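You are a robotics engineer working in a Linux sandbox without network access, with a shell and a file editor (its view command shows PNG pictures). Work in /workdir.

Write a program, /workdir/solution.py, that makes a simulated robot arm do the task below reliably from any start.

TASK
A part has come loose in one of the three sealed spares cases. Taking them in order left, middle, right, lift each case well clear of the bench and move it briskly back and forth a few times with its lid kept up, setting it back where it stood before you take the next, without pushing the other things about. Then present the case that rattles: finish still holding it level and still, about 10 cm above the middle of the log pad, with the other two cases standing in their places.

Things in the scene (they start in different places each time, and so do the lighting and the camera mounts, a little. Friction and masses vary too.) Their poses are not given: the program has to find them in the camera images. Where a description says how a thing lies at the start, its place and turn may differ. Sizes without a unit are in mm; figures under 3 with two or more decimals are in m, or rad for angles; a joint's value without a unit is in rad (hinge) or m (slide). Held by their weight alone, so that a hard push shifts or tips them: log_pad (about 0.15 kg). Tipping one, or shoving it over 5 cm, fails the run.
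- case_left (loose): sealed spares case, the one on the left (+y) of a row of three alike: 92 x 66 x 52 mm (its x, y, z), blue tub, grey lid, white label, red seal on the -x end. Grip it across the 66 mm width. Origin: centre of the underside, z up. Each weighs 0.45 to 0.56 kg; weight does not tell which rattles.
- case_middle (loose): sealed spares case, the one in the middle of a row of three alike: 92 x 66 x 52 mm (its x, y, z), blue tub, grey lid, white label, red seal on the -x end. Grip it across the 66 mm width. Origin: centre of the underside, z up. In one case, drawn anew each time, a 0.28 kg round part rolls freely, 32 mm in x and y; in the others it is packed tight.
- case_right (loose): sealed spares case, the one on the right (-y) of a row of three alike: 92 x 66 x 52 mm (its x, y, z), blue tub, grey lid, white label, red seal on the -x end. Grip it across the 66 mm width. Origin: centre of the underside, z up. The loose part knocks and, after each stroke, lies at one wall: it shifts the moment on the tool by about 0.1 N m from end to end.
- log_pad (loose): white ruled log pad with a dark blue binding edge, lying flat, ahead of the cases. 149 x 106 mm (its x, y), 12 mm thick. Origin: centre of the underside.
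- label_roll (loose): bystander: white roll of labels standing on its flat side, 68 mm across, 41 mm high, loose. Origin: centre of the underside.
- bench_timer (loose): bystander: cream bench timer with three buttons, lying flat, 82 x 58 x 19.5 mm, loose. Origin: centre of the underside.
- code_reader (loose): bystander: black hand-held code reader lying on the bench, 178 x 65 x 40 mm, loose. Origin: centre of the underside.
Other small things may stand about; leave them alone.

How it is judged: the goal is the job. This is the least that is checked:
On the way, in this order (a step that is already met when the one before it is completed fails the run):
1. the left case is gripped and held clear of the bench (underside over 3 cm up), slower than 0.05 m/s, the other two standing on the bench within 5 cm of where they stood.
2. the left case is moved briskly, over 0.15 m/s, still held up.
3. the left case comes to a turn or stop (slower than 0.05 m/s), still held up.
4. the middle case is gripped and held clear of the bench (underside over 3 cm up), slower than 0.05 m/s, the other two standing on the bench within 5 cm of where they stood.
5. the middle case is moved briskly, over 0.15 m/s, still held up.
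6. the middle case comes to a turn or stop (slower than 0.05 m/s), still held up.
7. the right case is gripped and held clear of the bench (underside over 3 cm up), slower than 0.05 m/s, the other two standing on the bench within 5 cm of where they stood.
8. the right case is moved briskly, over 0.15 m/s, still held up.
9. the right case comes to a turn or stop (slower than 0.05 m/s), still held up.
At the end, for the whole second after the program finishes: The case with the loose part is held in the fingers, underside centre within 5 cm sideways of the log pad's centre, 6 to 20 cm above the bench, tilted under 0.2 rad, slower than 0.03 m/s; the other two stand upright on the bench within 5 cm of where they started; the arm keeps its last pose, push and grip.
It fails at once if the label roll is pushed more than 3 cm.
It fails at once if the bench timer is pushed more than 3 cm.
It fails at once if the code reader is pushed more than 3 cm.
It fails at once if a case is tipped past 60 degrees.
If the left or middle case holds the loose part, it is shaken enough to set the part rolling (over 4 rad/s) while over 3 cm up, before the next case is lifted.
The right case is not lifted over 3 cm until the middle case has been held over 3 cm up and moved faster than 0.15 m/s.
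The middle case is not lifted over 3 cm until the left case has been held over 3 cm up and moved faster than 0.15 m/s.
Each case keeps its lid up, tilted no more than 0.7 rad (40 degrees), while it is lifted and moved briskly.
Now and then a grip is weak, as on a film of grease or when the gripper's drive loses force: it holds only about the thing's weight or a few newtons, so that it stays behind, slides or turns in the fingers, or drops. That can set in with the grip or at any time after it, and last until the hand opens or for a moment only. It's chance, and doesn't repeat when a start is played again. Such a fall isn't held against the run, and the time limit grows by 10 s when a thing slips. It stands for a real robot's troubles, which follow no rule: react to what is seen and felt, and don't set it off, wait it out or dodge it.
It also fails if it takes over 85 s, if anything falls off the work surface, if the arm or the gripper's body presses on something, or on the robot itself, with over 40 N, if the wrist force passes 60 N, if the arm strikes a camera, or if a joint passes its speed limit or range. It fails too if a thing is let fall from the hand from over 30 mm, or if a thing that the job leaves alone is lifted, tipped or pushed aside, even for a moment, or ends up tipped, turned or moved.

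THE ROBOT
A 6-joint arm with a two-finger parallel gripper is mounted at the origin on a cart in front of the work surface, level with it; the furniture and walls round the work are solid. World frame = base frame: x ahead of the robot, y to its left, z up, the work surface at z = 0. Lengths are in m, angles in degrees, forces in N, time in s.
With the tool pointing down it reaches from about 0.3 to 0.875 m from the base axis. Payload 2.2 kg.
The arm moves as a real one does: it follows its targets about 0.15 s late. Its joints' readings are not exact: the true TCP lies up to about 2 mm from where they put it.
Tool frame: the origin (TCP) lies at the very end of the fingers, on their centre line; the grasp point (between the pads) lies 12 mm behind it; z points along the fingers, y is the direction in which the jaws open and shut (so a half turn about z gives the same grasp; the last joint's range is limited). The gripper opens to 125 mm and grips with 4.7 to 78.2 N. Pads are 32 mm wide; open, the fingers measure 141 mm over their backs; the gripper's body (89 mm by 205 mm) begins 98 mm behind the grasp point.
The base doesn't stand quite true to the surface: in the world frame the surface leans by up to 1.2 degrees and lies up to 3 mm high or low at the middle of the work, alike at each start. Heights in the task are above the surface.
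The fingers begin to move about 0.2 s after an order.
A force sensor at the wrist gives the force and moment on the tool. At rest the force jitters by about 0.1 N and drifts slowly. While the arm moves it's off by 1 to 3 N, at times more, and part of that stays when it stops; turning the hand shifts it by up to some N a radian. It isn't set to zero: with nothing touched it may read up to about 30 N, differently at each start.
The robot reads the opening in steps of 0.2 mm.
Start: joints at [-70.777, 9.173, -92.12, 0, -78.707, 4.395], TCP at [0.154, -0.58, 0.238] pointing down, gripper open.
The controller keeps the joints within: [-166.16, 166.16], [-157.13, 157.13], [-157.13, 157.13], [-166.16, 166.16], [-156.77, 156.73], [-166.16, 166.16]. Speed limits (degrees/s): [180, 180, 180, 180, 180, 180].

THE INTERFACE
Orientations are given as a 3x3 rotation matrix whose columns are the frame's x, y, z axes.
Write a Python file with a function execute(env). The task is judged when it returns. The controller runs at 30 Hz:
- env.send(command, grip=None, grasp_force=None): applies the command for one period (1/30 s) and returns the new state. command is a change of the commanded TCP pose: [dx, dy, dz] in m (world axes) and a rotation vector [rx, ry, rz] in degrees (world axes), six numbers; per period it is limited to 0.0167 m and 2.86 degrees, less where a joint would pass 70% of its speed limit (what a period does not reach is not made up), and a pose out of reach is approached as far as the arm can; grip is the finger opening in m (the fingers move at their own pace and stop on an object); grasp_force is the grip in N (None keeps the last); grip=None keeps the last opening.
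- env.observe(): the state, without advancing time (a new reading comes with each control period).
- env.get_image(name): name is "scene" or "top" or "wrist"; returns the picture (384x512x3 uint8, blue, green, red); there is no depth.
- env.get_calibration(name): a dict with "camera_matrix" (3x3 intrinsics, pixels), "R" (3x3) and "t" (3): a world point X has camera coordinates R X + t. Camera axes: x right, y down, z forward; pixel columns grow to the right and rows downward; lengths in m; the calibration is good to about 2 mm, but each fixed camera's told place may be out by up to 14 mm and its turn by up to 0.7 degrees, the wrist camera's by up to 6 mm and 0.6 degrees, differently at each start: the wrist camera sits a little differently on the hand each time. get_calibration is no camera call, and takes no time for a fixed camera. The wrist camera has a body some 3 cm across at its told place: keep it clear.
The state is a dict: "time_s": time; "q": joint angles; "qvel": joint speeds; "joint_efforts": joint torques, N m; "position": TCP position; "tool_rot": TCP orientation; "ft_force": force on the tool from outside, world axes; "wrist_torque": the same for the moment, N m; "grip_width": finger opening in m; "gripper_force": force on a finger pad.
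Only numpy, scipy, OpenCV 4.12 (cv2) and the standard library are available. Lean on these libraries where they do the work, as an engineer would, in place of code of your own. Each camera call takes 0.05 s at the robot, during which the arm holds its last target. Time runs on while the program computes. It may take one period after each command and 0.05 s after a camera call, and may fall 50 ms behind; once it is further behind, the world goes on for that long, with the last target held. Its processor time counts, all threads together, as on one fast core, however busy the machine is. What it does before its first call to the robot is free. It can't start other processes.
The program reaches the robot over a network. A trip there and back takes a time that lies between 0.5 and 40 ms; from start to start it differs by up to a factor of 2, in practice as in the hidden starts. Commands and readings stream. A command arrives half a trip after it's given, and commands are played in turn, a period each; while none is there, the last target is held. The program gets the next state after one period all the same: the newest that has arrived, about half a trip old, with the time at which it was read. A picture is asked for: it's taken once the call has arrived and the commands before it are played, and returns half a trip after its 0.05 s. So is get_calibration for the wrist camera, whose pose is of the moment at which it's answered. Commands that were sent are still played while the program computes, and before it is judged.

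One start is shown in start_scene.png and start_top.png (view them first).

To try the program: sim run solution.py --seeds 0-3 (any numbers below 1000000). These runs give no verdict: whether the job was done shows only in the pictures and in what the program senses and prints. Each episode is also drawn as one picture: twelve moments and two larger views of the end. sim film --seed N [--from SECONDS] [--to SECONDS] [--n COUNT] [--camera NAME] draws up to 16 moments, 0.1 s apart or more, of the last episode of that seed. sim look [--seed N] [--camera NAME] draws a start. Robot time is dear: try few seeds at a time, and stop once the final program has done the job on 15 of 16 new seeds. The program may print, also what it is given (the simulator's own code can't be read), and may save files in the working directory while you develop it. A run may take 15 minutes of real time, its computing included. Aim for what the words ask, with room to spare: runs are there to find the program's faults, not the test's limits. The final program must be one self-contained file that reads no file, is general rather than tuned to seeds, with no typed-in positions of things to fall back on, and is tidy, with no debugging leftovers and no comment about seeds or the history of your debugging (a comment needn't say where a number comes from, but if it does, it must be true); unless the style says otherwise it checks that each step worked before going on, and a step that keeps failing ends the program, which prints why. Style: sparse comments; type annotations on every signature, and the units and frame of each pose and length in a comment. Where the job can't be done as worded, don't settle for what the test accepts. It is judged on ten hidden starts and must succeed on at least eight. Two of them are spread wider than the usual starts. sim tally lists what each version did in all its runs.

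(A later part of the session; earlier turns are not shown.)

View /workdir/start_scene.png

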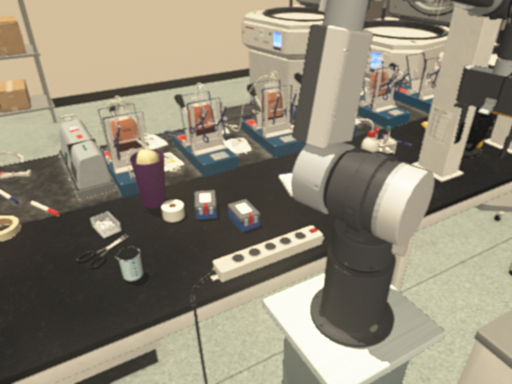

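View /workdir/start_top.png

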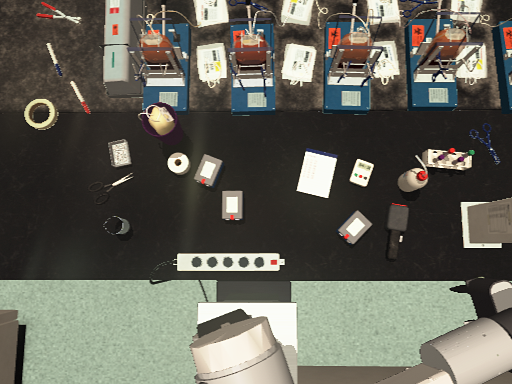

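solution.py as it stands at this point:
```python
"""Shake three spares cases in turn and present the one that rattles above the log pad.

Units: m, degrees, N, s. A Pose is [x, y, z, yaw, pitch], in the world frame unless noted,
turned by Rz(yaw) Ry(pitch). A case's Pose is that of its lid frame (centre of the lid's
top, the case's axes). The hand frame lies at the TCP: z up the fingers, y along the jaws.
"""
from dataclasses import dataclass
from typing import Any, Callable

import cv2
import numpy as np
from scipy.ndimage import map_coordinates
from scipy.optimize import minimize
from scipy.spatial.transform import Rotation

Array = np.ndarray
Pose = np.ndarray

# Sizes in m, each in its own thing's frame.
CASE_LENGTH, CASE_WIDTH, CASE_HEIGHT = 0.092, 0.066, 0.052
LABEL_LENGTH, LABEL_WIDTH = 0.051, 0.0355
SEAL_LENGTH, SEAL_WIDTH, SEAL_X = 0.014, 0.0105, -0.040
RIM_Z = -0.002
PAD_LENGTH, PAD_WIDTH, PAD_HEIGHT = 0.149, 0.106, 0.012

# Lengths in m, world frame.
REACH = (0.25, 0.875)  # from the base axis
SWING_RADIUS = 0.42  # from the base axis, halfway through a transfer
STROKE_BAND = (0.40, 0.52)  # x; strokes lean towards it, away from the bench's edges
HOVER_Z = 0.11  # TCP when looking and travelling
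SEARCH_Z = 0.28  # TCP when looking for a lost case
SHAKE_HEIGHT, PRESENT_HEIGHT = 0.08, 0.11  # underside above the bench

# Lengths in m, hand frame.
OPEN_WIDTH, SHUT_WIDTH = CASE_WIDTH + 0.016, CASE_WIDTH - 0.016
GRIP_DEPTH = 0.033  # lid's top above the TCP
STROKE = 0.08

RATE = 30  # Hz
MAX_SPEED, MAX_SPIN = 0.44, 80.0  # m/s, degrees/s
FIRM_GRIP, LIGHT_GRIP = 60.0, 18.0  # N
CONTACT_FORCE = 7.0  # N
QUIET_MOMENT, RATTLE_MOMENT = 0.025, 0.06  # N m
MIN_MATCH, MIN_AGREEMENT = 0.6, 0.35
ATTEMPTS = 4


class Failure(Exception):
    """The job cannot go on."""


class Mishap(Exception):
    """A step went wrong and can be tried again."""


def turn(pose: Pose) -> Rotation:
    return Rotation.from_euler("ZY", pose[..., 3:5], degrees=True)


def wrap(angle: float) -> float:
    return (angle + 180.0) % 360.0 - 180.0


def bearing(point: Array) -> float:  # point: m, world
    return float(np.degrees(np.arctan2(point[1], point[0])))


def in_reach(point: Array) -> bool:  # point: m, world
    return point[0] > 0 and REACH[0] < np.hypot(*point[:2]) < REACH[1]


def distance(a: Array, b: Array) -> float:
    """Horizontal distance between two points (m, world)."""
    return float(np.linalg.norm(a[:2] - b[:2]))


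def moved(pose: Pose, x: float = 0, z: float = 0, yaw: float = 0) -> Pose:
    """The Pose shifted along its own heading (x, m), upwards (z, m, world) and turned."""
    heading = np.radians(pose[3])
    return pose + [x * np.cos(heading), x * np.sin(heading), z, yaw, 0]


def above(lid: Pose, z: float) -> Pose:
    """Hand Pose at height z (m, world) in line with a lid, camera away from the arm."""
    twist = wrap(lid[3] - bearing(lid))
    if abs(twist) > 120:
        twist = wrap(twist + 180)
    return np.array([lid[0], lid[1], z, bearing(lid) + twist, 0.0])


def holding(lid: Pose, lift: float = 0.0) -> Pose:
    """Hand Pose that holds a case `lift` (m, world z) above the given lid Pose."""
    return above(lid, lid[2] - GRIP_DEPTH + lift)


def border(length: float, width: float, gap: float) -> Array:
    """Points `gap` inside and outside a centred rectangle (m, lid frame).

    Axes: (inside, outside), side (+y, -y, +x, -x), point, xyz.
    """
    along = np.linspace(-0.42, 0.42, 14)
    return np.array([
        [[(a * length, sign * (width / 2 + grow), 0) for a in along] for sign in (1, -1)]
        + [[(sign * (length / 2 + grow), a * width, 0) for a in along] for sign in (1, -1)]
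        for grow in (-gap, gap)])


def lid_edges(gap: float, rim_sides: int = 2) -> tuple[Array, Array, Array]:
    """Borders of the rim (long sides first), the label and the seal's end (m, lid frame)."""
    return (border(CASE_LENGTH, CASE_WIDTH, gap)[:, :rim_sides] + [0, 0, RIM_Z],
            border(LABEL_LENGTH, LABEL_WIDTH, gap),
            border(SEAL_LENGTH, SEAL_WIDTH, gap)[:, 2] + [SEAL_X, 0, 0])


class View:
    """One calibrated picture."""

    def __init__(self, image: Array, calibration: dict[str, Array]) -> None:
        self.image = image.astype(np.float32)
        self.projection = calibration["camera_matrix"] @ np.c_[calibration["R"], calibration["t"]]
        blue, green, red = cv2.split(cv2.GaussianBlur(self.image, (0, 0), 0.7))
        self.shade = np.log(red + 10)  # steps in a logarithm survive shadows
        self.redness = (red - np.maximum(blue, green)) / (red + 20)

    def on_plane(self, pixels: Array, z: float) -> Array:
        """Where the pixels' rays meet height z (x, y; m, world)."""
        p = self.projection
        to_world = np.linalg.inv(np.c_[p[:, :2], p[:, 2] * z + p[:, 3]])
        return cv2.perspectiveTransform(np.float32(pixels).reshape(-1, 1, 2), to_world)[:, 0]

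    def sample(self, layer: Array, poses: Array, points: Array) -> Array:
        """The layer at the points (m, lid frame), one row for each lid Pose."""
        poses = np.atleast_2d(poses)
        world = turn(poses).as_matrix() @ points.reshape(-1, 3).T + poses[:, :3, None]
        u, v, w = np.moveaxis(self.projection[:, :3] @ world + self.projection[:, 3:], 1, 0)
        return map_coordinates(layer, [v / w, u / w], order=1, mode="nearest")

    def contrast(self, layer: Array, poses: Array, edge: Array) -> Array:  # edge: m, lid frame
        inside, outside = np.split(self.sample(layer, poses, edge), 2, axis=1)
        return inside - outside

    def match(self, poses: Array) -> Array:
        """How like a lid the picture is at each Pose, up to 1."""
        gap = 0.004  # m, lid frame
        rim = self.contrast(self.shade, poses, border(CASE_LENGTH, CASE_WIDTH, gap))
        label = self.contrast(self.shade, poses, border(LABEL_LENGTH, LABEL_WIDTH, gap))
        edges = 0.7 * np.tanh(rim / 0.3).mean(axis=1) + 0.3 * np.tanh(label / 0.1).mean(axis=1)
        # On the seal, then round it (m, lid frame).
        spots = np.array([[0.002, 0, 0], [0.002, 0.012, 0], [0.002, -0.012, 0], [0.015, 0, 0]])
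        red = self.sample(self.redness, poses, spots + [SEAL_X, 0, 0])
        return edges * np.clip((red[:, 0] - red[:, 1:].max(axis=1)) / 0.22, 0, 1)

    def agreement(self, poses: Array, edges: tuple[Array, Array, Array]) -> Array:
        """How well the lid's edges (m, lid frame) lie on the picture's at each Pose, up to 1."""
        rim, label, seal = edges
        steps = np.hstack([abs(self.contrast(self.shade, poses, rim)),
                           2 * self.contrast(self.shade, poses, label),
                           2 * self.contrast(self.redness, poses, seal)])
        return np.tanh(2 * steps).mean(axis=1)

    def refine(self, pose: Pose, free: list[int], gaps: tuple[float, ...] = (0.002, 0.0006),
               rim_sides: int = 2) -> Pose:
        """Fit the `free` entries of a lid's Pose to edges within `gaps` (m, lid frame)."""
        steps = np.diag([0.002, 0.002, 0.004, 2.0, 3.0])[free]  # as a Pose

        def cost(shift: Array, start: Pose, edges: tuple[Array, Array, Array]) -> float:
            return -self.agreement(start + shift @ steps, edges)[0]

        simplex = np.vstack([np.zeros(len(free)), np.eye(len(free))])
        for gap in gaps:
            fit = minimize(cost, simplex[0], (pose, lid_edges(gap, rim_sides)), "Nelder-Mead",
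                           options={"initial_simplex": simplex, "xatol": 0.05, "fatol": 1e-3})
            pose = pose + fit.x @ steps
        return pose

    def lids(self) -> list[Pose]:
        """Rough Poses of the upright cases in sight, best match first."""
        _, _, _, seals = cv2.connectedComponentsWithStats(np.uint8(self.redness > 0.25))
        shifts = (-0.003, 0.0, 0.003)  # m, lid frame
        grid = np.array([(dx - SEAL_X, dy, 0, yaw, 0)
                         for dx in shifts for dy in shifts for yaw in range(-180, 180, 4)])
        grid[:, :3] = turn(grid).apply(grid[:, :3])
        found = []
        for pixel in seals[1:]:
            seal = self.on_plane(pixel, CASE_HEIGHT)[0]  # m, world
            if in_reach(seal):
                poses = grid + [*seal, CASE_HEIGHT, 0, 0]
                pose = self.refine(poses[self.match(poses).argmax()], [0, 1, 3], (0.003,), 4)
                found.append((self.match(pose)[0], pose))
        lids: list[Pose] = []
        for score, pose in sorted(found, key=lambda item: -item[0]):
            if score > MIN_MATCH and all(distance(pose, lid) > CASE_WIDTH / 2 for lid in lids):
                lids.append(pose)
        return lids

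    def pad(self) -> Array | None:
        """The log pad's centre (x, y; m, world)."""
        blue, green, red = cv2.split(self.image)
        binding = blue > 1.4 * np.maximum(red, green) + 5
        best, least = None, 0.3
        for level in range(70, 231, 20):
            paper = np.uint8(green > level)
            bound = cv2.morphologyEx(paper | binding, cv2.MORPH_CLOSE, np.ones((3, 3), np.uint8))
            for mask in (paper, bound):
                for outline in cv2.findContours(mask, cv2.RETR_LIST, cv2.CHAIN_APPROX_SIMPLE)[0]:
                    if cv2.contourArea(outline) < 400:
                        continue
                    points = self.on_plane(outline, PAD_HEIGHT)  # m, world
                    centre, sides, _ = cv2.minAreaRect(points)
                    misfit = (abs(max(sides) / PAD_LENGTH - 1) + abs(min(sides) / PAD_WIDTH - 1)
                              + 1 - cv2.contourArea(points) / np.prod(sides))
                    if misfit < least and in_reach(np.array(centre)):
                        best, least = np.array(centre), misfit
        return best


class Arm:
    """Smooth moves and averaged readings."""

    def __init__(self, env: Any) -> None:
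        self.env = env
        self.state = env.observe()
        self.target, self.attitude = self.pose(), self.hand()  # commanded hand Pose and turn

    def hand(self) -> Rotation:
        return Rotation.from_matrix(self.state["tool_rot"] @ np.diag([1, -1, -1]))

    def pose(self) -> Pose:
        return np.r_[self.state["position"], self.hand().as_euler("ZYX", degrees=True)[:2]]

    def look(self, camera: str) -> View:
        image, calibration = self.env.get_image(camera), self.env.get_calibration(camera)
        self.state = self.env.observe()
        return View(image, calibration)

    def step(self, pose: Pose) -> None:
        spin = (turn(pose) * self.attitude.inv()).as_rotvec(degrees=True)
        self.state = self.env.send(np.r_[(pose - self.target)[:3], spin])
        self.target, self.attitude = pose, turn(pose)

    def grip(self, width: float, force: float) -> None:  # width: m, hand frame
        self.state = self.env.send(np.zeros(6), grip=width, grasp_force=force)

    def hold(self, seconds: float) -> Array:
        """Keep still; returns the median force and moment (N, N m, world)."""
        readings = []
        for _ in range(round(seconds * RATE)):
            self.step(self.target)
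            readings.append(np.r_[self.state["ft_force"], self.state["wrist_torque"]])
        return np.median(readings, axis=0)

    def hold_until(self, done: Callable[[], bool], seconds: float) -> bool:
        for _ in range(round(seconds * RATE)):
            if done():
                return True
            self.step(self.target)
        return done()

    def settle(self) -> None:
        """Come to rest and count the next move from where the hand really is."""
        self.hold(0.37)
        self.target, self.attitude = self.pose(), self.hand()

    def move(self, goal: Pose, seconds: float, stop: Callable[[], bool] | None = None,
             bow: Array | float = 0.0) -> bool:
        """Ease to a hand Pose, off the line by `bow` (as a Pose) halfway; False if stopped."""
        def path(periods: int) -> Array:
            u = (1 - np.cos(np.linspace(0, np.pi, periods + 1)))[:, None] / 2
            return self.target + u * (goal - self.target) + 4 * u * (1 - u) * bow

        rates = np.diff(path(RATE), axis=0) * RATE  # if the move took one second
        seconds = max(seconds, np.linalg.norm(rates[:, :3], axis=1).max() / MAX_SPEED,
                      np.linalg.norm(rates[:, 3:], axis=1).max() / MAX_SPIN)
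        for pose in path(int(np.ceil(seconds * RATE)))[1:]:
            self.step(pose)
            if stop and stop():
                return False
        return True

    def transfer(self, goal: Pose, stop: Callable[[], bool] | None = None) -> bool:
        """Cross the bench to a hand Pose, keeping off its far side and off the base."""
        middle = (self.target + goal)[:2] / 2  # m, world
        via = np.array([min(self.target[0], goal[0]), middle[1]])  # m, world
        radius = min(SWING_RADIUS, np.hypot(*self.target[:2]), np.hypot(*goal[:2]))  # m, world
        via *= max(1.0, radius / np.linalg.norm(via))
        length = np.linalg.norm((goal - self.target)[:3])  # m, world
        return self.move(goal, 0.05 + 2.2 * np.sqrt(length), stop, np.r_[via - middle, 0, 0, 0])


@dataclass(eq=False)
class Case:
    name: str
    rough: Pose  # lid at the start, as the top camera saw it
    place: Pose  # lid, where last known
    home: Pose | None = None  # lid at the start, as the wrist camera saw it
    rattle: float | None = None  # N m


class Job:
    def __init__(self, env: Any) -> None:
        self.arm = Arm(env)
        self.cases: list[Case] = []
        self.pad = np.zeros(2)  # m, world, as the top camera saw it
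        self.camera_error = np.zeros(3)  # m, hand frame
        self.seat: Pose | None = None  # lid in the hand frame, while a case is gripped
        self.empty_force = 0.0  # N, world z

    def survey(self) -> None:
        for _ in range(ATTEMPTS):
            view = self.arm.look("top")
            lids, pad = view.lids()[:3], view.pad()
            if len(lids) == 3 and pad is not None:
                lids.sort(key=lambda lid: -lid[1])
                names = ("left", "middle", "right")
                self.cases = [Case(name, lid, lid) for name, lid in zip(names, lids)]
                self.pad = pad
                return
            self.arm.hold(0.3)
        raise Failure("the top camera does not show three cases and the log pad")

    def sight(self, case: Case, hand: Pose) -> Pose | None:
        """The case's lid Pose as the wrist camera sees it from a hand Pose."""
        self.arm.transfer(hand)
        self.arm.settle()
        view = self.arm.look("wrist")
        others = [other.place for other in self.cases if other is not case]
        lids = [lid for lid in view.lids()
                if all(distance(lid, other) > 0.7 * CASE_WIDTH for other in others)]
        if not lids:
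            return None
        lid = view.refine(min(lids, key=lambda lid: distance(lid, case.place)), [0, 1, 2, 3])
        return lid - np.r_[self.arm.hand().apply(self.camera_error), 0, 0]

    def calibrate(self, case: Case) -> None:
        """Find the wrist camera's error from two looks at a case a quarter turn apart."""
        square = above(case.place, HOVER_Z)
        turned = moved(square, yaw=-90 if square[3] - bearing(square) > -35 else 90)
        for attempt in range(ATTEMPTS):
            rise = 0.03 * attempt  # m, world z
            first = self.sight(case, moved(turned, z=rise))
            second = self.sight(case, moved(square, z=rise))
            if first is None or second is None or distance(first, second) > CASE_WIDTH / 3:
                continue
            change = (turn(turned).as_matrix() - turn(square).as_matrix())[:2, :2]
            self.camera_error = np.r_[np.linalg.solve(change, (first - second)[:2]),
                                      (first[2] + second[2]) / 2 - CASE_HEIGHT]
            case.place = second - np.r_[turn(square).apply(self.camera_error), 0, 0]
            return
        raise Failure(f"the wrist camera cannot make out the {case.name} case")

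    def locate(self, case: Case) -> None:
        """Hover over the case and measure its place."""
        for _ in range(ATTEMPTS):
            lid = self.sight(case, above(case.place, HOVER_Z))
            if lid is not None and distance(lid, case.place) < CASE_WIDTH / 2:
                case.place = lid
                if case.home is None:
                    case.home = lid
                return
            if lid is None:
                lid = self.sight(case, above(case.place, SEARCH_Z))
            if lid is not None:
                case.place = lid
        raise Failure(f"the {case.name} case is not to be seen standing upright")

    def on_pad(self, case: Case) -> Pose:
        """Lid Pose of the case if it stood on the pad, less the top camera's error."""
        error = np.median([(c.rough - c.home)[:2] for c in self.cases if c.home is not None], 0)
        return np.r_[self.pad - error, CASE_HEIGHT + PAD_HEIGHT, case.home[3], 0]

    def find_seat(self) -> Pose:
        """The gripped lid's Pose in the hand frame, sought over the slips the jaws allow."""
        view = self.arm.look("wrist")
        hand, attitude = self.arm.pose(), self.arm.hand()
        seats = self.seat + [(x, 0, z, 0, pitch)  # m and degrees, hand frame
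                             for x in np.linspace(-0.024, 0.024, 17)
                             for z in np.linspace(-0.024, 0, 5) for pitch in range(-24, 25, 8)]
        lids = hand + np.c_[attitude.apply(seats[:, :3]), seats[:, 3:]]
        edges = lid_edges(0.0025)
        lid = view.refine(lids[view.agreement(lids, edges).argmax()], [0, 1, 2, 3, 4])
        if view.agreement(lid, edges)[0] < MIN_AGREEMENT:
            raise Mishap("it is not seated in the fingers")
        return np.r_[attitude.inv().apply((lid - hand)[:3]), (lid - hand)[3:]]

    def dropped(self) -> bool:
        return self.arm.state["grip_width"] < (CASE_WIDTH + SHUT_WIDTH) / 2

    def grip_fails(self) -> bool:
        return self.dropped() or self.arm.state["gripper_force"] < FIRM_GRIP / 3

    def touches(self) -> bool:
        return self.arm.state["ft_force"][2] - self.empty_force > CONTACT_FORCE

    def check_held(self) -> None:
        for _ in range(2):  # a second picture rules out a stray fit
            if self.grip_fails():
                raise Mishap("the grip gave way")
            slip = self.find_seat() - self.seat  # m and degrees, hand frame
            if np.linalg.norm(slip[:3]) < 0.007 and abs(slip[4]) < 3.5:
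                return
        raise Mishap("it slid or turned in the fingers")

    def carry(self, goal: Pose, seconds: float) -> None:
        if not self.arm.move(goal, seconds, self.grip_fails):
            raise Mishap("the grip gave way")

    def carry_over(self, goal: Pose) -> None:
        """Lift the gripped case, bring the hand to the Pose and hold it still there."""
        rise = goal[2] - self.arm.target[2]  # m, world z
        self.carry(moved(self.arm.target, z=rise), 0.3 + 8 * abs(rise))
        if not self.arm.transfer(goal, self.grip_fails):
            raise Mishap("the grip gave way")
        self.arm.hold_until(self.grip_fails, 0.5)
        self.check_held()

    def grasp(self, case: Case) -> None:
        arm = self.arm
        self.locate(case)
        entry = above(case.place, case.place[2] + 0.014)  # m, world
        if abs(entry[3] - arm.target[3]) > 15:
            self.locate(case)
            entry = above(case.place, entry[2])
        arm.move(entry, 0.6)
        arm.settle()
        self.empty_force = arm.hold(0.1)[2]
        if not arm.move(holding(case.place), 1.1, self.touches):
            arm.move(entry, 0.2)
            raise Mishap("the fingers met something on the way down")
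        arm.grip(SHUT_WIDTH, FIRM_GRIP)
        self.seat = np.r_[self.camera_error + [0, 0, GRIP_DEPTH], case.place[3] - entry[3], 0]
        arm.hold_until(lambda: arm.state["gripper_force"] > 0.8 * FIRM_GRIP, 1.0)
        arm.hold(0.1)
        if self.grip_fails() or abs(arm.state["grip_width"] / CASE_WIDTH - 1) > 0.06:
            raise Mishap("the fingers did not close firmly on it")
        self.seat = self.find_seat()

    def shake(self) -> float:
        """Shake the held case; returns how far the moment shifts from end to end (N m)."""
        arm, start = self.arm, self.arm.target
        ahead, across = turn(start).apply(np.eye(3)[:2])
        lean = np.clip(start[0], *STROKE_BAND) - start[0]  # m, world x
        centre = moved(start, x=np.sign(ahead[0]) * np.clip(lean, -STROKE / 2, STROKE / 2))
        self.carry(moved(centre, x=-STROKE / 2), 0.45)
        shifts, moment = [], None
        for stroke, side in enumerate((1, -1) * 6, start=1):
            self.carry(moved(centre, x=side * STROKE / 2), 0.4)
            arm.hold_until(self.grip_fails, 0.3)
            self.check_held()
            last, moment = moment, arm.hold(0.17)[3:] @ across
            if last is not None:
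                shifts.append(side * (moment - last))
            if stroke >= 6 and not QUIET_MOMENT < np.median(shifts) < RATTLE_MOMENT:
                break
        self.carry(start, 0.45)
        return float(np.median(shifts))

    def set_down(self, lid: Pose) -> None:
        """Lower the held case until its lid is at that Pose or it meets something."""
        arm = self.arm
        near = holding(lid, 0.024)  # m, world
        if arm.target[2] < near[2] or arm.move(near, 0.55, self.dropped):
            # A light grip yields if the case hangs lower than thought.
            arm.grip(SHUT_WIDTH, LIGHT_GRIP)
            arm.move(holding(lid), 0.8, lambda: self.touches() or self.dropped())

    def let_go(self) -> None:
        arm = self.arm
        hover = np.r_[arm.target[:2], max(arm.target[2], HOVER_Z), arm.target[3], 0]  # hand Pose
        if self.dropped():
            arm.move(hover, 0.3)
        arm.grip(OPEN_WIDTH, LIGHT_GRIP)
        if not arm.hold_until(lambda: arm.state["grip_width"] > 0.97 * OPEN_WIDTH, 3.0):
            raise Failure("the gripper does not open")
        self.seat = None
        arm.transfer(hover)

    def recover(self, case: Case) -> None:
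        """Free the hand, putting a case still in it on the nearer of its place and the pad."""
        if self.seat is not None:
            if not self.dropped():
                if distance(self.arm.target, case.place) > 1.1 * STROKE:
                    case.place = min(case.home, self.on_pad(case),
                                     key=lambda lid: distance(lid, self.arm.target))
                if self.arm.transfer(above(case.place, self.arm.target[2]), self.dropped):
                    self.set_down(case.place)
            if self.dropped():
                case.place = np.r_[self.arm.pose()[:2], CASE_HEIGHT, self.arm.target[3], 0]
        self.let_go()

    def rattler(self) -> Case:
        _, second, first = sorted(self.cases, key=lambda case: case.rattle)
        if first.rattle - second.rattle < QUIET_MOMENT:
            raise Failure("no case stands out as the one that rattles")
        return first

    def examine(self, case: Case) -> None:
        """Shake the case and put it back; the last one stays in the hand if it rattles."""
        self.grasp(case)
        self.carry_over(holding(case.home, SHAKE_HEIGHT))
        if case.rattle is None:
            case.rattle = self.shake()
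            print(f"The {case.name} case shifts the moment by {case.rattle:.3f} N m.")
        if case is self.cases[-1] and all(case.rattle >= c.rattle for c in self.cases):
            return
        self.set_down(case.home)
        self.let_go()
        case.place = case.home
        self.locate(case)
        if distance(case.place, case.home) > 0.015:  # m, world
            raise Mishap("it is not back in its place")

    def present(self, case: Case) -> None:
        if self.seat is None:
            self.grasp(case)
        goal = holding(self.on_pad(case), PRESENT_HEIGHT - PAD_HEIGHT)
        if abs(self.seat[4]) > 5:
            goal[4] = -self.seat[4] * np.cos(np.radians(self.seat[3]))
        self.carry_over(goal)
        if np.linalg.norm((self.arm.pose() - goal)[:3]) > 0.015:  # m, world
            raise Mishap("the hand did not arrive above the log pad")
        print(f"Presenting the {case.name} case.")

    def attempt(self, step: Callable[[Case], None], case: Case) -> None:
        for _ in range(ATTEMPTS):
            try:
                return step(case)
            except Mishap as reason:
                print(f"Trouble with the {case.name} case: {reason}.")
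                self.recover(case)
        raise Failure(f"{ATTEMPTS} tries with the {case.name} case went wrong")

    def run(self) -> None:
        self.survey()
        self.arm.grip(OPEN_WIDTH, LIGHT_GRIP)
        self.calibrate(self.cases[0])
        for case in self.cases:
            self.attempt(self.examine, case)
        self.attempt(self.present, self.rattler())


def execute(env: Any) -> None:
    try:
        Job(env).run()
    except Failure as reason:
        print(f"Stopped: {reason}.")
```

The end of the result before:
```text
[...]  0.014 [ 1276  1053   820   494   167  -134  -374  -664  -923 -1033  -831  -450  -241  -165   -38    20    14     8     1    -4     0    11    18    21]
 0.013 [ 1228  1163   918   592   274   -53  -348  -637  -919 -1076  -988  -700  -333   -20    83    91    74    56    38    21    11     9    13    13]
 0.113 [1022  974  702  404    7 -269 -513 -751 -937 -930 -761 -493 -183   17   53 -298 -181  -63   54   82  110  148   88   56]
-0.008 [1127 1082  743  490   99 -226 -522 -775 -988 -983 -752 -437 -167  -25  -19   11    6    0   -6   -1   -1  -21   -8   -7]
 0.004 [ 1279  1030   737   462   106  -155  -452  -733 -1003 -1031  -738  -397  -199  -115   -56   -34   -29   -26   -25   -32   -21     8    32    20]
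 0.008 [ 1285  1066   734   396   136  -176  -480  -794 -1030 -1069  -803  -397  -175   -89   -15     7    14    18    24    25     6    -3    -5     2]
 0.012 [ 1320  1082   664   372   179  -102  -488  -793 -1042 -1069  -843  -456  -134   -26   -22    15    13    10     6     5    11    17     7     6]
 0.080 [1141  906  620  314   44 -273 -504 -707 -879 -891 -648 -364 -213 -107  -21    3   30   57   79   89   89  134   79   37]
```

```bash
cd /workdir; sed -i 's/arm.hold(0.17)/arm.hold(0.2)/' solution.py; cat solution.py wrap.py > dev.py; sim run dev.py --seeds 16,9,18,33
```

```text
seed 16: ran (54.92 s, 0.83 s of it while the program computed)
  peaks (forces smoothed over 0.04 s; joint_speed as a share of its limit): {'wrist_N': 7.25, 'joint_speed': 0.44}
  printed:
    The left case shifts the moment by 0.014 N m.
    The middle case shifts the moment by 0.007 N m.
    The right case shifts the moment by 0.104 N m.
    Presenting the right case.
    d/r627687.pkl
seed 9: ran (61.74 s, 0.62 s of it while the program computed)
  peaks (forces smoothed over 0.04 s; joint_speed as a share of its limit): {'wrist_N': 6.87, 'joint_speed': 0.47}
  printed:
    The left case shifts the moment by 0.003 N m.
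    The middle case shifts the moment by 0.087 N m.
    The right case shifts the moment by 0.002 N m.
    Presenting the middle case.
    d/r449628.pkl
seed 18: ran (68.23 s, 0.55 s of it while the program computed)
  peaks (forces smoothed over 0.04 s; joint_speed as a share of its limit): {'wrist_N': 17.97, 'joint_speed': 0.44}
  printed:
    Trouble with the left case: the grip gave way.
    The left case shifts the moment by 0.108 N m.
    The middle case shifts the moment by -0.003 N m.
    The right case shifts the moment by 0.006 N m.
    Presenting the left case.
    d/r401553.pkl
seed 33: ran (63.07 s, 0.65 s of it while the program computed)
  peaks (forces smoothed over 0.04 s; joint_speed as a share of its limit): {'wrist_N': 28.74, 'joint_speed': 0.46}
  printed:
    The left case shifts the moment by 0.092 N m.
    The middle case shifts the moment by -0.010 N m.
    The right case shifts the moment by 0.004 N m.
    Presenting the left case.
    d/r419117.pkl
seed 9 drawn, picture: /workdir/pics/film_11_9.png
seed 16 drawn, picture: /workdir/pics/film_11_16.png
seed 18 drawn, picture: /workdir/pics/film_11_18.png
seed 33 drawn, picture: /workdir/pics/film_11_33.png
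4 run
```

```bash
cd /workdir; python3 show.py d/r419117.pkl 1; echo; python3 show.py d/r401553.pkl 2 5 25
```

View /workdir/p1.png

View /workdir/p2.png

View /workdir/pics/film_11_33.png

```text
sight       0.25  4.32 [ 0.4683  0.2481  0.0454 11.3318  0.    ]
sight       4.32  6.54 [ 0.4746  0.2544  0.0474 11.1078  0.    ]
calibrate   0.25  6.54 [ 0.0062 -0.0012 -0.0056]
sight       6.54  7.17 [ 0.4682  0.2543  0.0516 10.9894  0.    ]
find_seat   9.86  9.86 [ 0.0051 -0.0011  0.028   0.1626  0.0597]
grasp       6.54  9.86 None
find_seat  11.53 11.53 [ 0.0052 -0.0013  0.0257 -0.4347  0.666 ]
carry_over  9.86 11.53 None
find_seat  12.78 12.78 [ 0.0054 -0.0013  0.0259 -0.3174  0.9832]
find_seat  13.78 13.78 [ 0.0055 -0.0013  0.026  -0.3946  0.8509]
find_seat  14.82 14.82 [ 0.0053 -0.0014  0.0257 -0.4225  0.7838]
find_seat  15.81 15.81 [ 0.0054 -0.0013  0.0258 -0.477   1.0713]
find_seat  16.79 16.79 [ 0.0053 -0.0014  0.0258 -0.4281  0.9026]
find_seat  17.78 17.78 [ 0.0058 -0.0013  0.0266 -0.1751  0.5977]
shake      11.53 18.54 0.09171487405893032
set_down   18.54 19.84 None
let_go     19.84 20.91 None
sight      20.91 21.34 [ 0.4689  0.2553  0.0525 10.4787  0.    ]
sight      21.34 23.08 [  0.4402  -0.0233   0.0542 -10.1277   0.    ]
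find_seat  25.82 25.82 [ 0.0058 -0.0011  0.0284  0.1107 -0.2157]
grasp      21.34 25.82 None
find_seat  27.44 27.44 [ 0.0058 -0.0011  0.0283  0.1639 -0.7271]
carry_over 25.82 27.44 None
find_seat  28.70 28.70 [ 0.0058 -0.0011  0.0284  0.1582 -0.4399]
find_seat  29.69 29.69 [ 0.0059 -0.0011  0.0283  0.0295 -0.2566]
find_seat  30.68 30.68 [ 0.0058 -0.0011  0.0284  0.1165 -0.4551]
find_seat  31.67 31.67 [ 0.0058 -0.0011  0.0285  0.1425  0.0076]
find_seat  32.66 32.66 [ 0.0057 -0.0011  0.0282  0.081  -0.2951]
find_seat  33.65 33.65 [ 0.0056 -0.0011  0.028   0.0381 -0.2158]
shake      27.44 34.41 -0.009831626146257492
set_down   34.41 35.81 None
let_go     35.81 36.88 None
sight      36.88 37.31 [  0.4404  -0.0231   0.0544 -10.0694   0.    ]
sight      37.31 38.93 [ 0.4538 -0.2656  0.0572 23.222   0.    ]
find_seat  41.73 41.73 [ 0.0062 -0.001   0.0284 -0.1084  0.6928]
grasp      37.31 41.73 None
find_seat  43.35 43.35 [ 0.0058 -0.001   0.0282 -0.0558 -0.2498]
carry_over 41.73 43.35 None
find_seat  44.61 44.61 [ 0.0061 -0.001   0.0282 -0.115   0.8568]
find_seat  45.60 45.60 [ 0.0061 -0.001   0.0281 -0.1073  0.6986]
find_seat  46.58 46.58 [ 0.0061 -0.001   0.0282 -0.1627  0.9094]
find_seat  47.58 47.58 [ 0.0062 -0.001   0.0283 -0.0372  0.8277]
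find_seat  48.57 48.57 [ 0.0062 -0.001   0.0283 -0.156   0.8087]
find_seat  49.56 49.56 [ 0.0058 -0.0011  0.028  -0.0464  0.0507]
shake      43.35 50.32 0.0035735353276237225
set_down   50.32 51.72 None
let_go     51.72 52.75 None
sight      52.75 53.18 [ 0.4542 -0.2651  0.0582 23.0788  0.    ]
sight      53.18 55.59 [ 0.4688  0.255   0.0516 10.1962  0.    ]
find_seat  58.28 58.28 [ 0.0053 -0.0011  0.0282  0.1414 -0.4305]
grasp      53.18 58.28 None
find_seat  61.58 61.58 [ 0.0052 -0.0011  0.0281  0.0523 -0.3923]
carry_over 58.28 61.58 None
present    53.18 61.58 None

sight       4.22  6.45 [  0.503    0.1614   0.0534 -15.2867   0.    ]
calibrate   0.28  6.45 [-0.0033 -0.0026  0.0004]
sight       6.45  7.18 [  0.5068   0.1631   0.0528 -15.3136   0.    ]
find_seat   9.88  9.88 [-0.0039 -0.002   0.0337  0.0694 -0.3441]
grasp       6.45  9.88 None
carry_over  9.88 10.02 Mishap('the grip gave way')
set_down   10.08 10.92 None
let_go     10.92 12.02 None
recover    10.02 12.02 None
sight      12.02 12.45 [  0.5071   0.1634   0.0527 -15.6025   0.    ]
find_seat  15.15 15.15 [-0.0038 -0.002   0.0341 -0.1355 -0.4016]
grasp      12.02 15.15 None
find_seat  16.82 16.82 [-0.004  -0.0021  0.0336 -0.1597 -0.2468]
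carry_over 15.15 16.82 None
find_seat  18.08 18.08 [-0.0043 -0.0021  0.0331 -0.1288  0.0828]
find_seat  19.08 19.08 [-0.004  -0.0021  0.0336 -0.0919 -0.1275]
find_seat  20.08 20.08 [-0.0041 -0.0021  0.0335 -0.1822 -0.1242]
find_seat  21.08 21.08 [-0.0043 -0.0021  0.0332 -0.1304  0.0173]
find_seat  22.08 22.08 [-0.0041 -0.0021  0.0334 -0.1398 -0.0977]
find_seat  23.08 23.08 [-0.0041 -0.0021  0.0336 -0.141  -0.1325]
shake      16.82 23.85 0.10752539624103286
```

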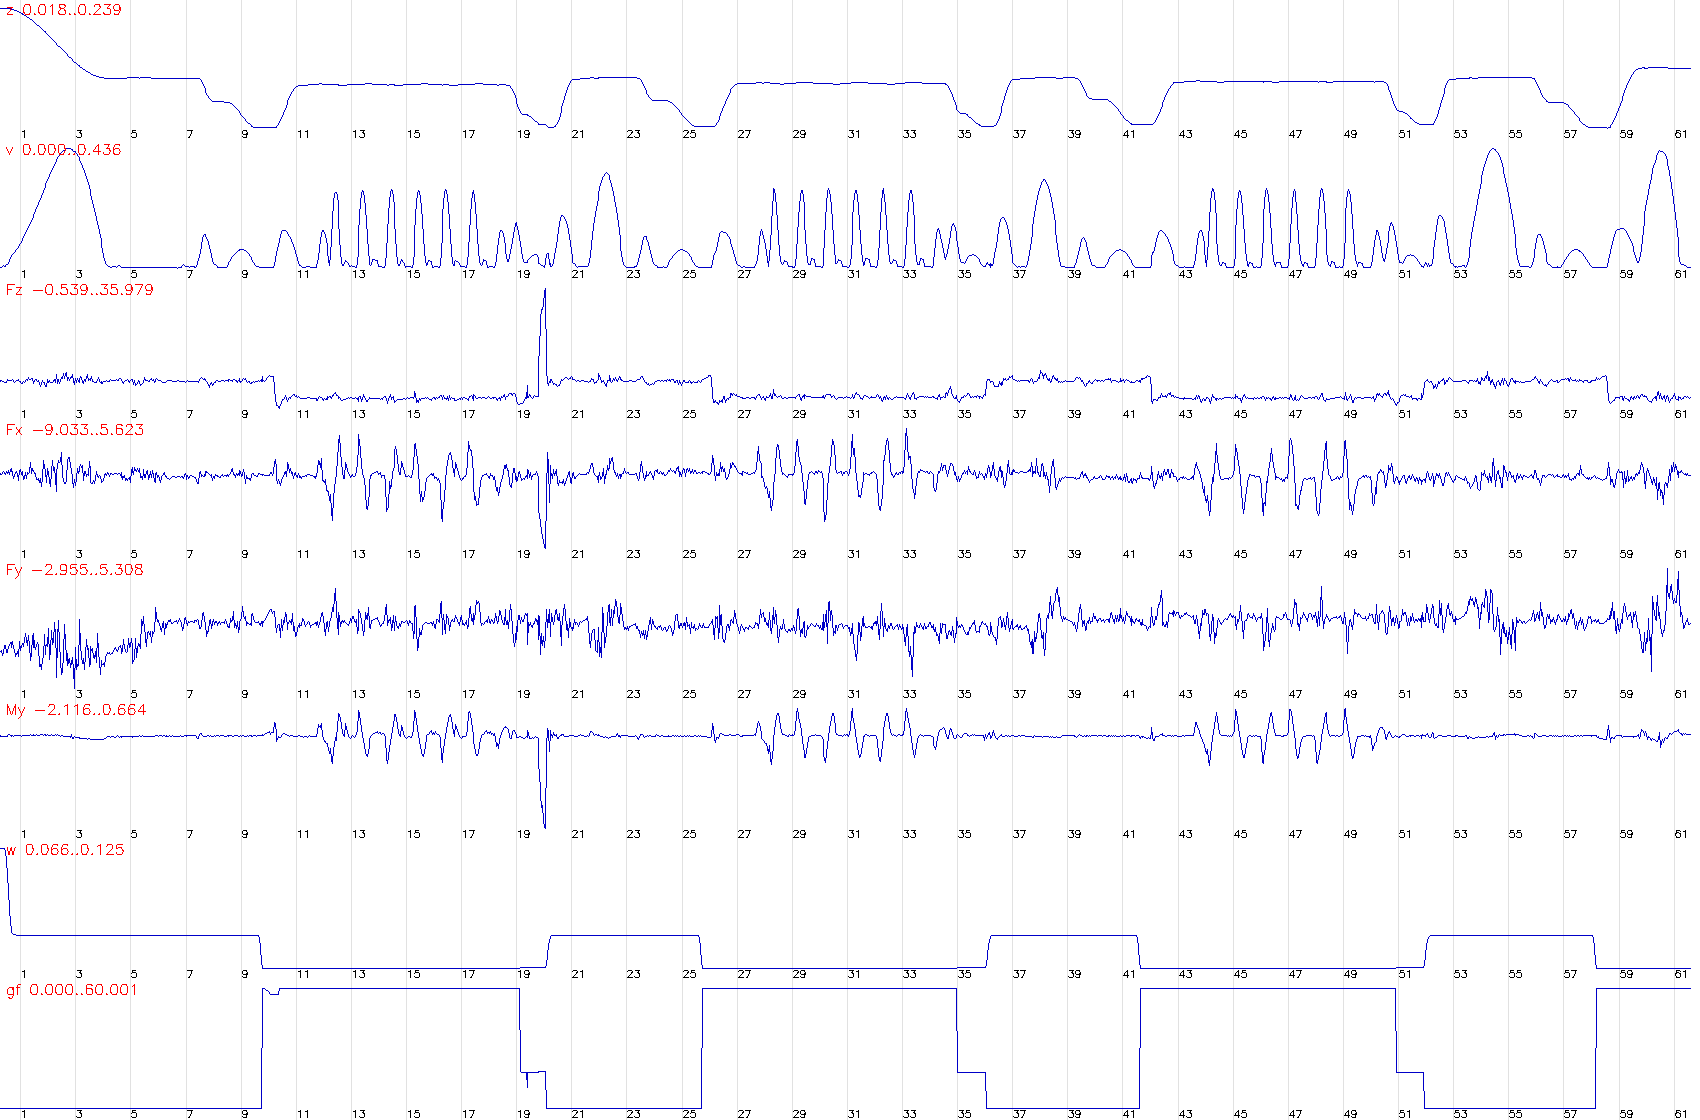

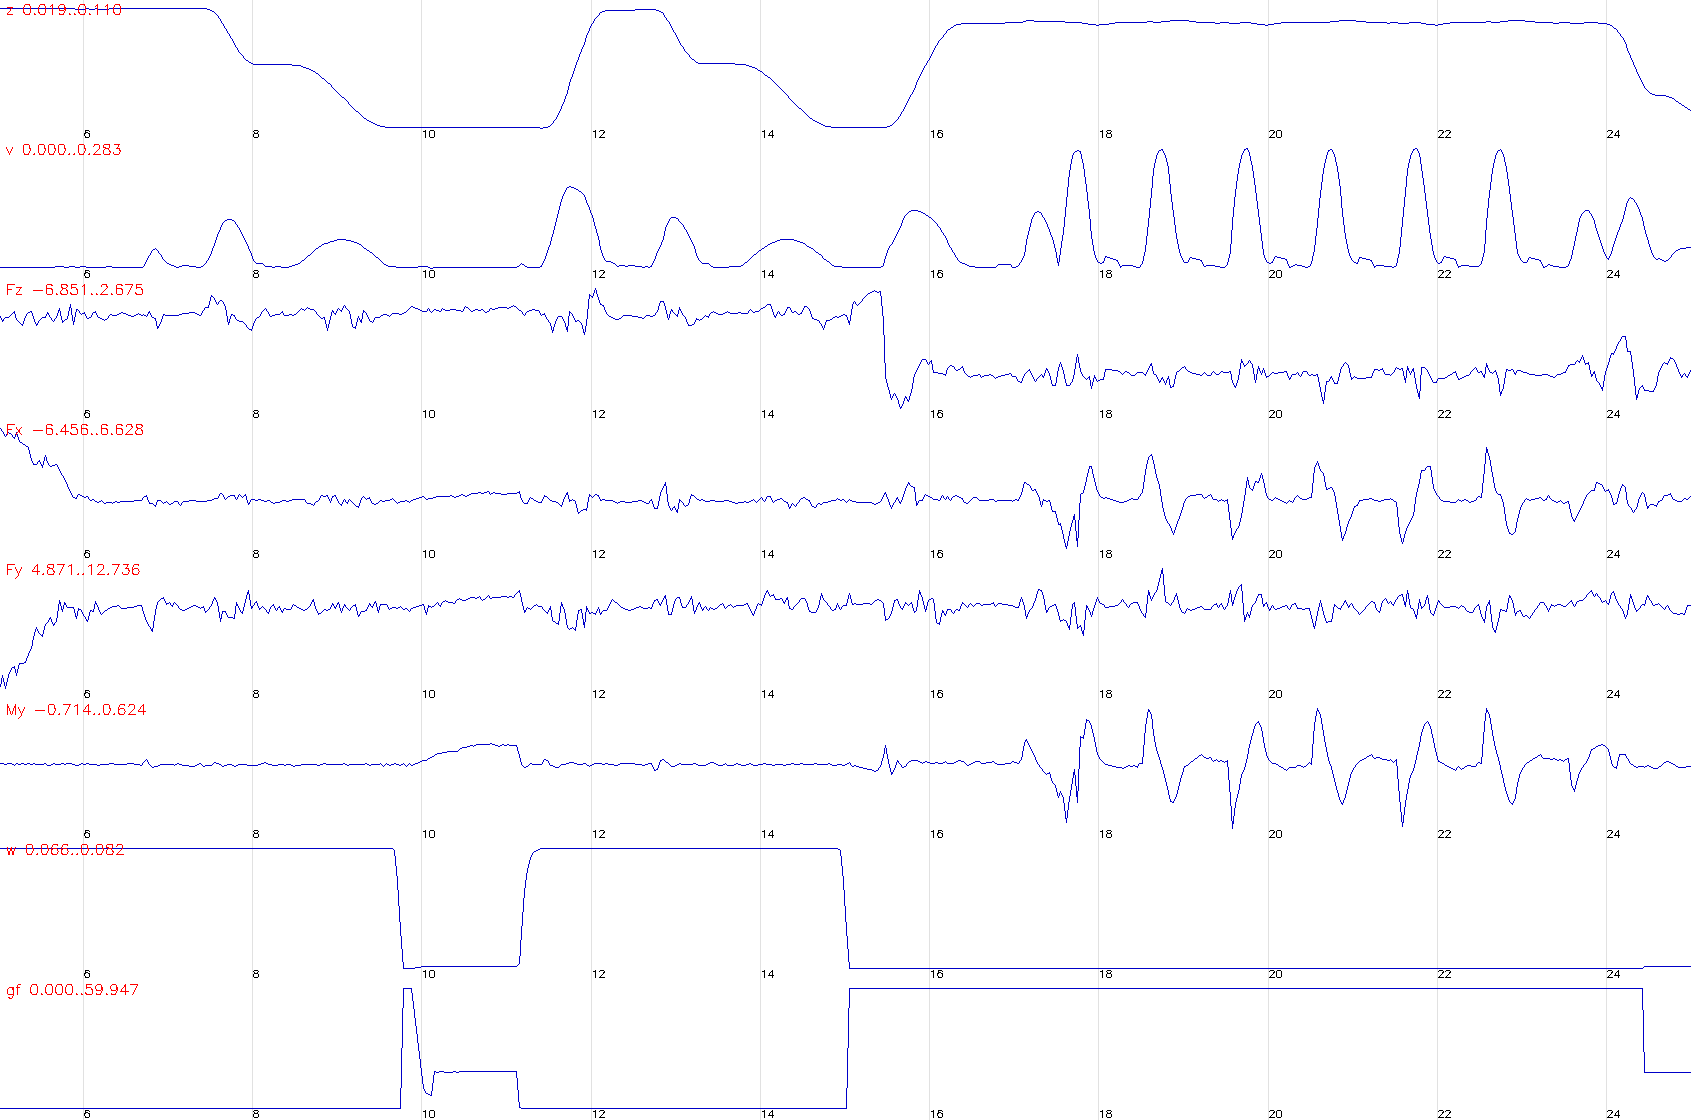

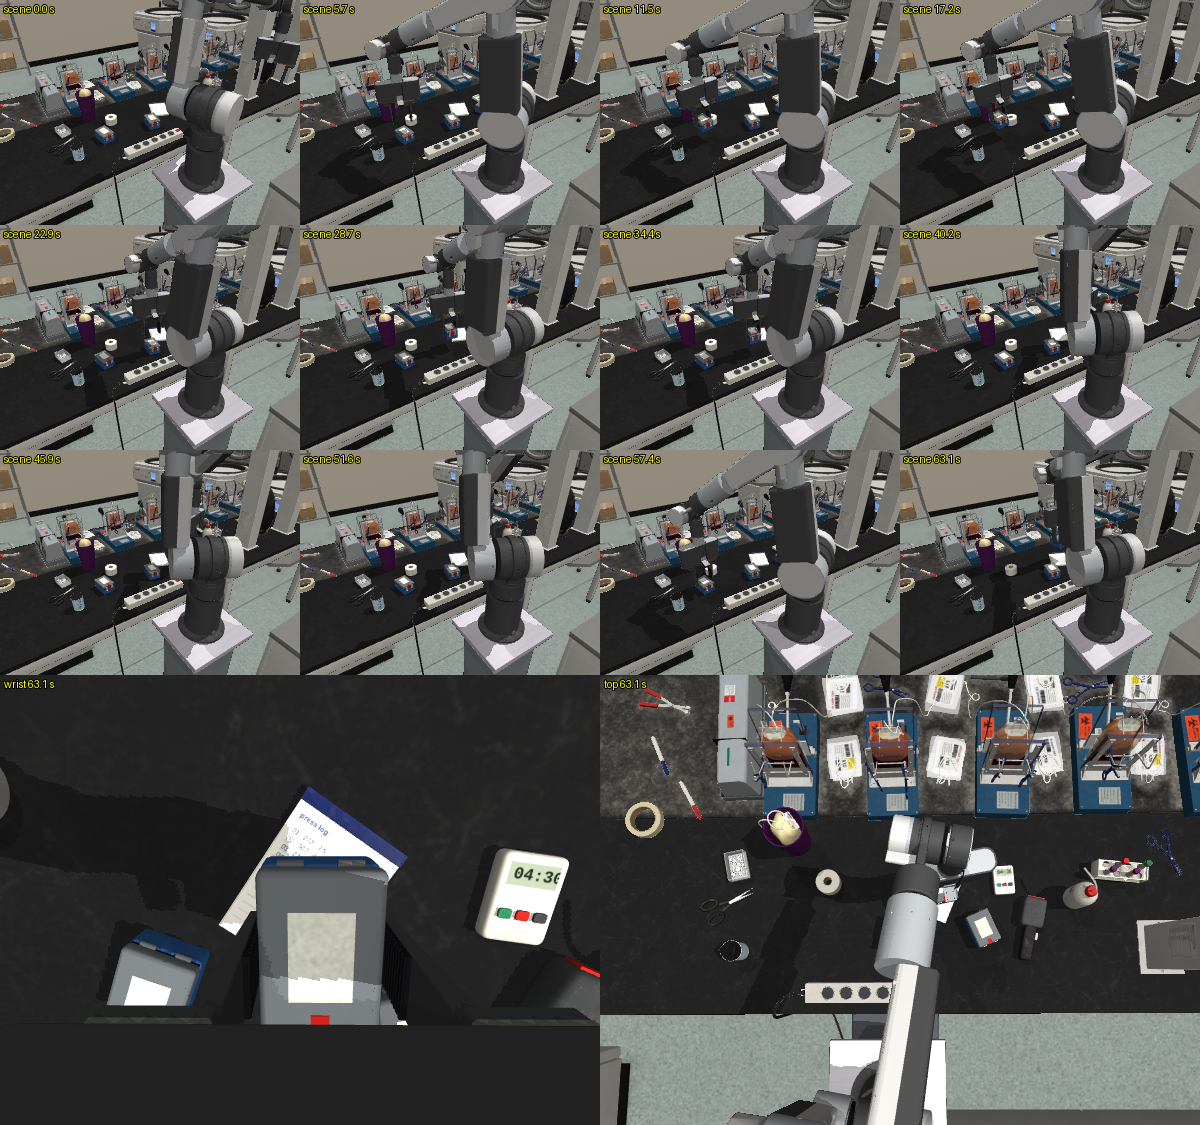

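```bash
cd /workdir; python3 - <<'E'
import pickle,numpy as np
log,im,ev=pickle.load(open('d/r401553.pkl','rb'))
F=np.array([s['ft_force'][2] for s in log]);k=F.argmax();print(log[k]['time_s'],F[k]-F[0],[(n,round(a,1),r) for n,a,b,r in ev if abs(a-log[k]['time_s'])<4])
s=open('solution.py').read()
s=s.replace("60.0, 18.0","60.0, 15.0")
s=s.replace('''        self.empty_force = 0.0  # N, world z
''','''        self.sag = 0.0  # m, hand frame; how far the case has slid down since
        self.empty_force = 0.0  # N, world z
''')
s=s.replace('''            if np.linalg.norm(slip[:3]) < 0.007''','''            self.sag = max(0.0, -slip[2])
            if np.linalg.norm(slip[:3]) < 0.007''')
s=s.replace("        self.seat = None\n        arm.transfer","        self.seat, self.sag = None, 0.0\n        arm.transfer")
s=s.replace("holding(lid, 0.024)","holding(lid, self.sag + 0.024)").replace("arm.move(holding(lid), 0.8,","arm.move(holding(lid, self.sag), 0.8,")
s=s.replace('''        entry = above(case.place, case.place[2] + 0.014)  # m, world
        if abs(entry[3] - arm.target[3]) > 15:
            self.locate(case)
            entry = above(case.place, entry[2])
''','''        entry = above(case.place, case.place[2] + 0.014)  # m, world
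''')
s=s.replace('''            lid = self.sight(case, above(case.place, HOVER_Z))
            if lid is not None and distance(lid, case.place) < CASE_WIDTH / 2:
''','''            lid = self.sight(case, above(case.place, HOVER_Z))
            if (lid is not None and distance(lid, case.place) < CASE_WIDTH / 2
                    and abs(wrap(lid[3] - case.place[3])) < 15):
''')
open('solution.py','w').write(s)
E
cat > inj.py <<'E'

_send=_E.send
def send(s,c,**k):
    s.n=getattr(s,'n',0); L=s.log[-1] if s.log else None
    s.left=getattr(s,'left',0)
    if L is not None and L['gripper_force']>50 and not s.left:
        if (s.n==0 and s.t>13.6 and L['position'][2]>.09) or (s.n==1 and L['position'][2]>.12 and L['position'][0]>.6):
            s.n+=1; s.left=8; k=dict(grip=.072); print('inject',s.t)
    elif s.left:
        s.left-=1
        if not s.left and not k: k=dict(grip=.05)
    return _send(s,c,**k)
_E.send=send
E
cat solution.py wrap.py inj.py > dev_inject.py; sim run dev_inject.py --seeds 1,3
```

```text
41.3083 17.75759073112151 [('find_seat', 38.0, array([-0.00334531, -0.00192792,  0.03395144, -0.00709194,  0.0698268 ])), ('find_seat', 39.0, array([-0.00332175, -0.00190012,  0.0340277 , -0.03101398,  0.30478677])), ('set_down', 39.8, None), ('let_go', 41.1, None), ('sight', 42.2, array([ 0.51547089, -0.05994796,  0.05558896,  0.67604695,  0.        ])), ('sight', 42.7, array([  0.34759438,  -0.30487153,   0.05733248, -53.3865295 ,
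         0.        ])), ('grasp', 42.7, None)]
seed 1: ran (74.88 s, 1.11 s of it while the program computed)
  peaks (forces smoothed over 0.04 s; joint_speed as a share of its limit): {'wrist_N': 6.95, 'joint_speed': 0.44}
  printed:
    inject 13.6083
    Trouble with the left case: the grip gave way.
    The left case shifts the moment by 0.005 N m.
    The middle case shifts the moment by 0.001 N m.
    The right case shifts the moment by 0.076 N m.
    inject 61.175
    Trouble with the right case: the grip gave way.
    Stopped: the right case is not to be seen standing upright.
    d/r30972.pkl
seed 3: ran (75.43 s, 0.68 s of it while the program computed)
  peaks (forces smoothed over 0.04 s; joint_speed as a share of its limit): {'wrist_N': 7.01, 'joint_speed': 0.44}
  printed:
    inject 13.6333
    Trouble with the left case: the grip gave way.
    The left case shifts the moment by 0.008 N m.
    The middle case shifts the moment by 0.006 N m.
    The right case shifts the moment by 0.089 N m.
    inject 61.8083
    Trouble with the right case: the grip gave way.
    Stopped: the right case is not to be seen standing upright.
    d/r131427.pkl
seed 1 drawn, picture: /workdir/pics/film_13_1.png
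seed 3 drawn, picture: /workdir/pics/film_13_3.png
2 run
```

```bash
cd /workdir; python3 show.py d/r30972.pkl 1 60 68; echo; python3 show.py d/r131427.pkl 2 60 68; python3 show.py d/r131427.pkl 3 12 22; python3 -c "
import cv2,numpy as np
cv2.imwrite('m1.png',np.vstack([cv2.imread(f'i{k}.png') for k in (1,2,3)]))"; sim film --seed 3 --from 61.7 --to 63 --n 12 --camera wrist
```

View /workdir/m1.png

```text
carry_over 59.17 61.41 Mishap('the grip gave way')
present    59.17 61.41 Mishap('the grip gave way')
set_down   61.48 61.77 None
let_go     61.77 62.58 None
recover    61.41 62.58 None
sight      62.58 63.11 None
sight      63.11 64.53 None
sight      64.53 66.02 None
sight      66.02 67.43 None

shake      52.92 60.04 0.08854142443574883
carry_over 60.04 62.08 Mishap('the grip gave way')
present    60.04 62.08 Mishap('the grip gave way')
set_down   62.14 62.41 None
let_go     62.41 63.21 None
recover    62.08 63.21 None
sight      63.21 63.74 None
sight      63.74 65.19 None
sight      65.19 66.63 None
find_seat  13.02 13.02 [ 0.0015 -0.0012  0.034  -0.0216  0.2635]
shake      11.74 13.90 Mishap('the grip gave way')
let_go     14.23 15.03 None
recover    13.90 15.03 None
sight      15.03 15.77 [  0.3875   0.2817   0.0495 -17.0996   0.    ]
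find_seat  18.48 18.48 [ 0.0013 -0.0012  0.0333 -0.0986 -0.1697]
grasp      15.03 18.48 None
find_seat  20.66 20.66 [ 0.0013 -0.0013  0.0331 -0.0056 -0.1085]
carry_over 18.48 20.66 None
find_seat  21.93 21.93 [ 0.0012 -0.0012  0.033  -0.0886 -0.0653]
picture: /workdir/pics/part_0_3.png
```

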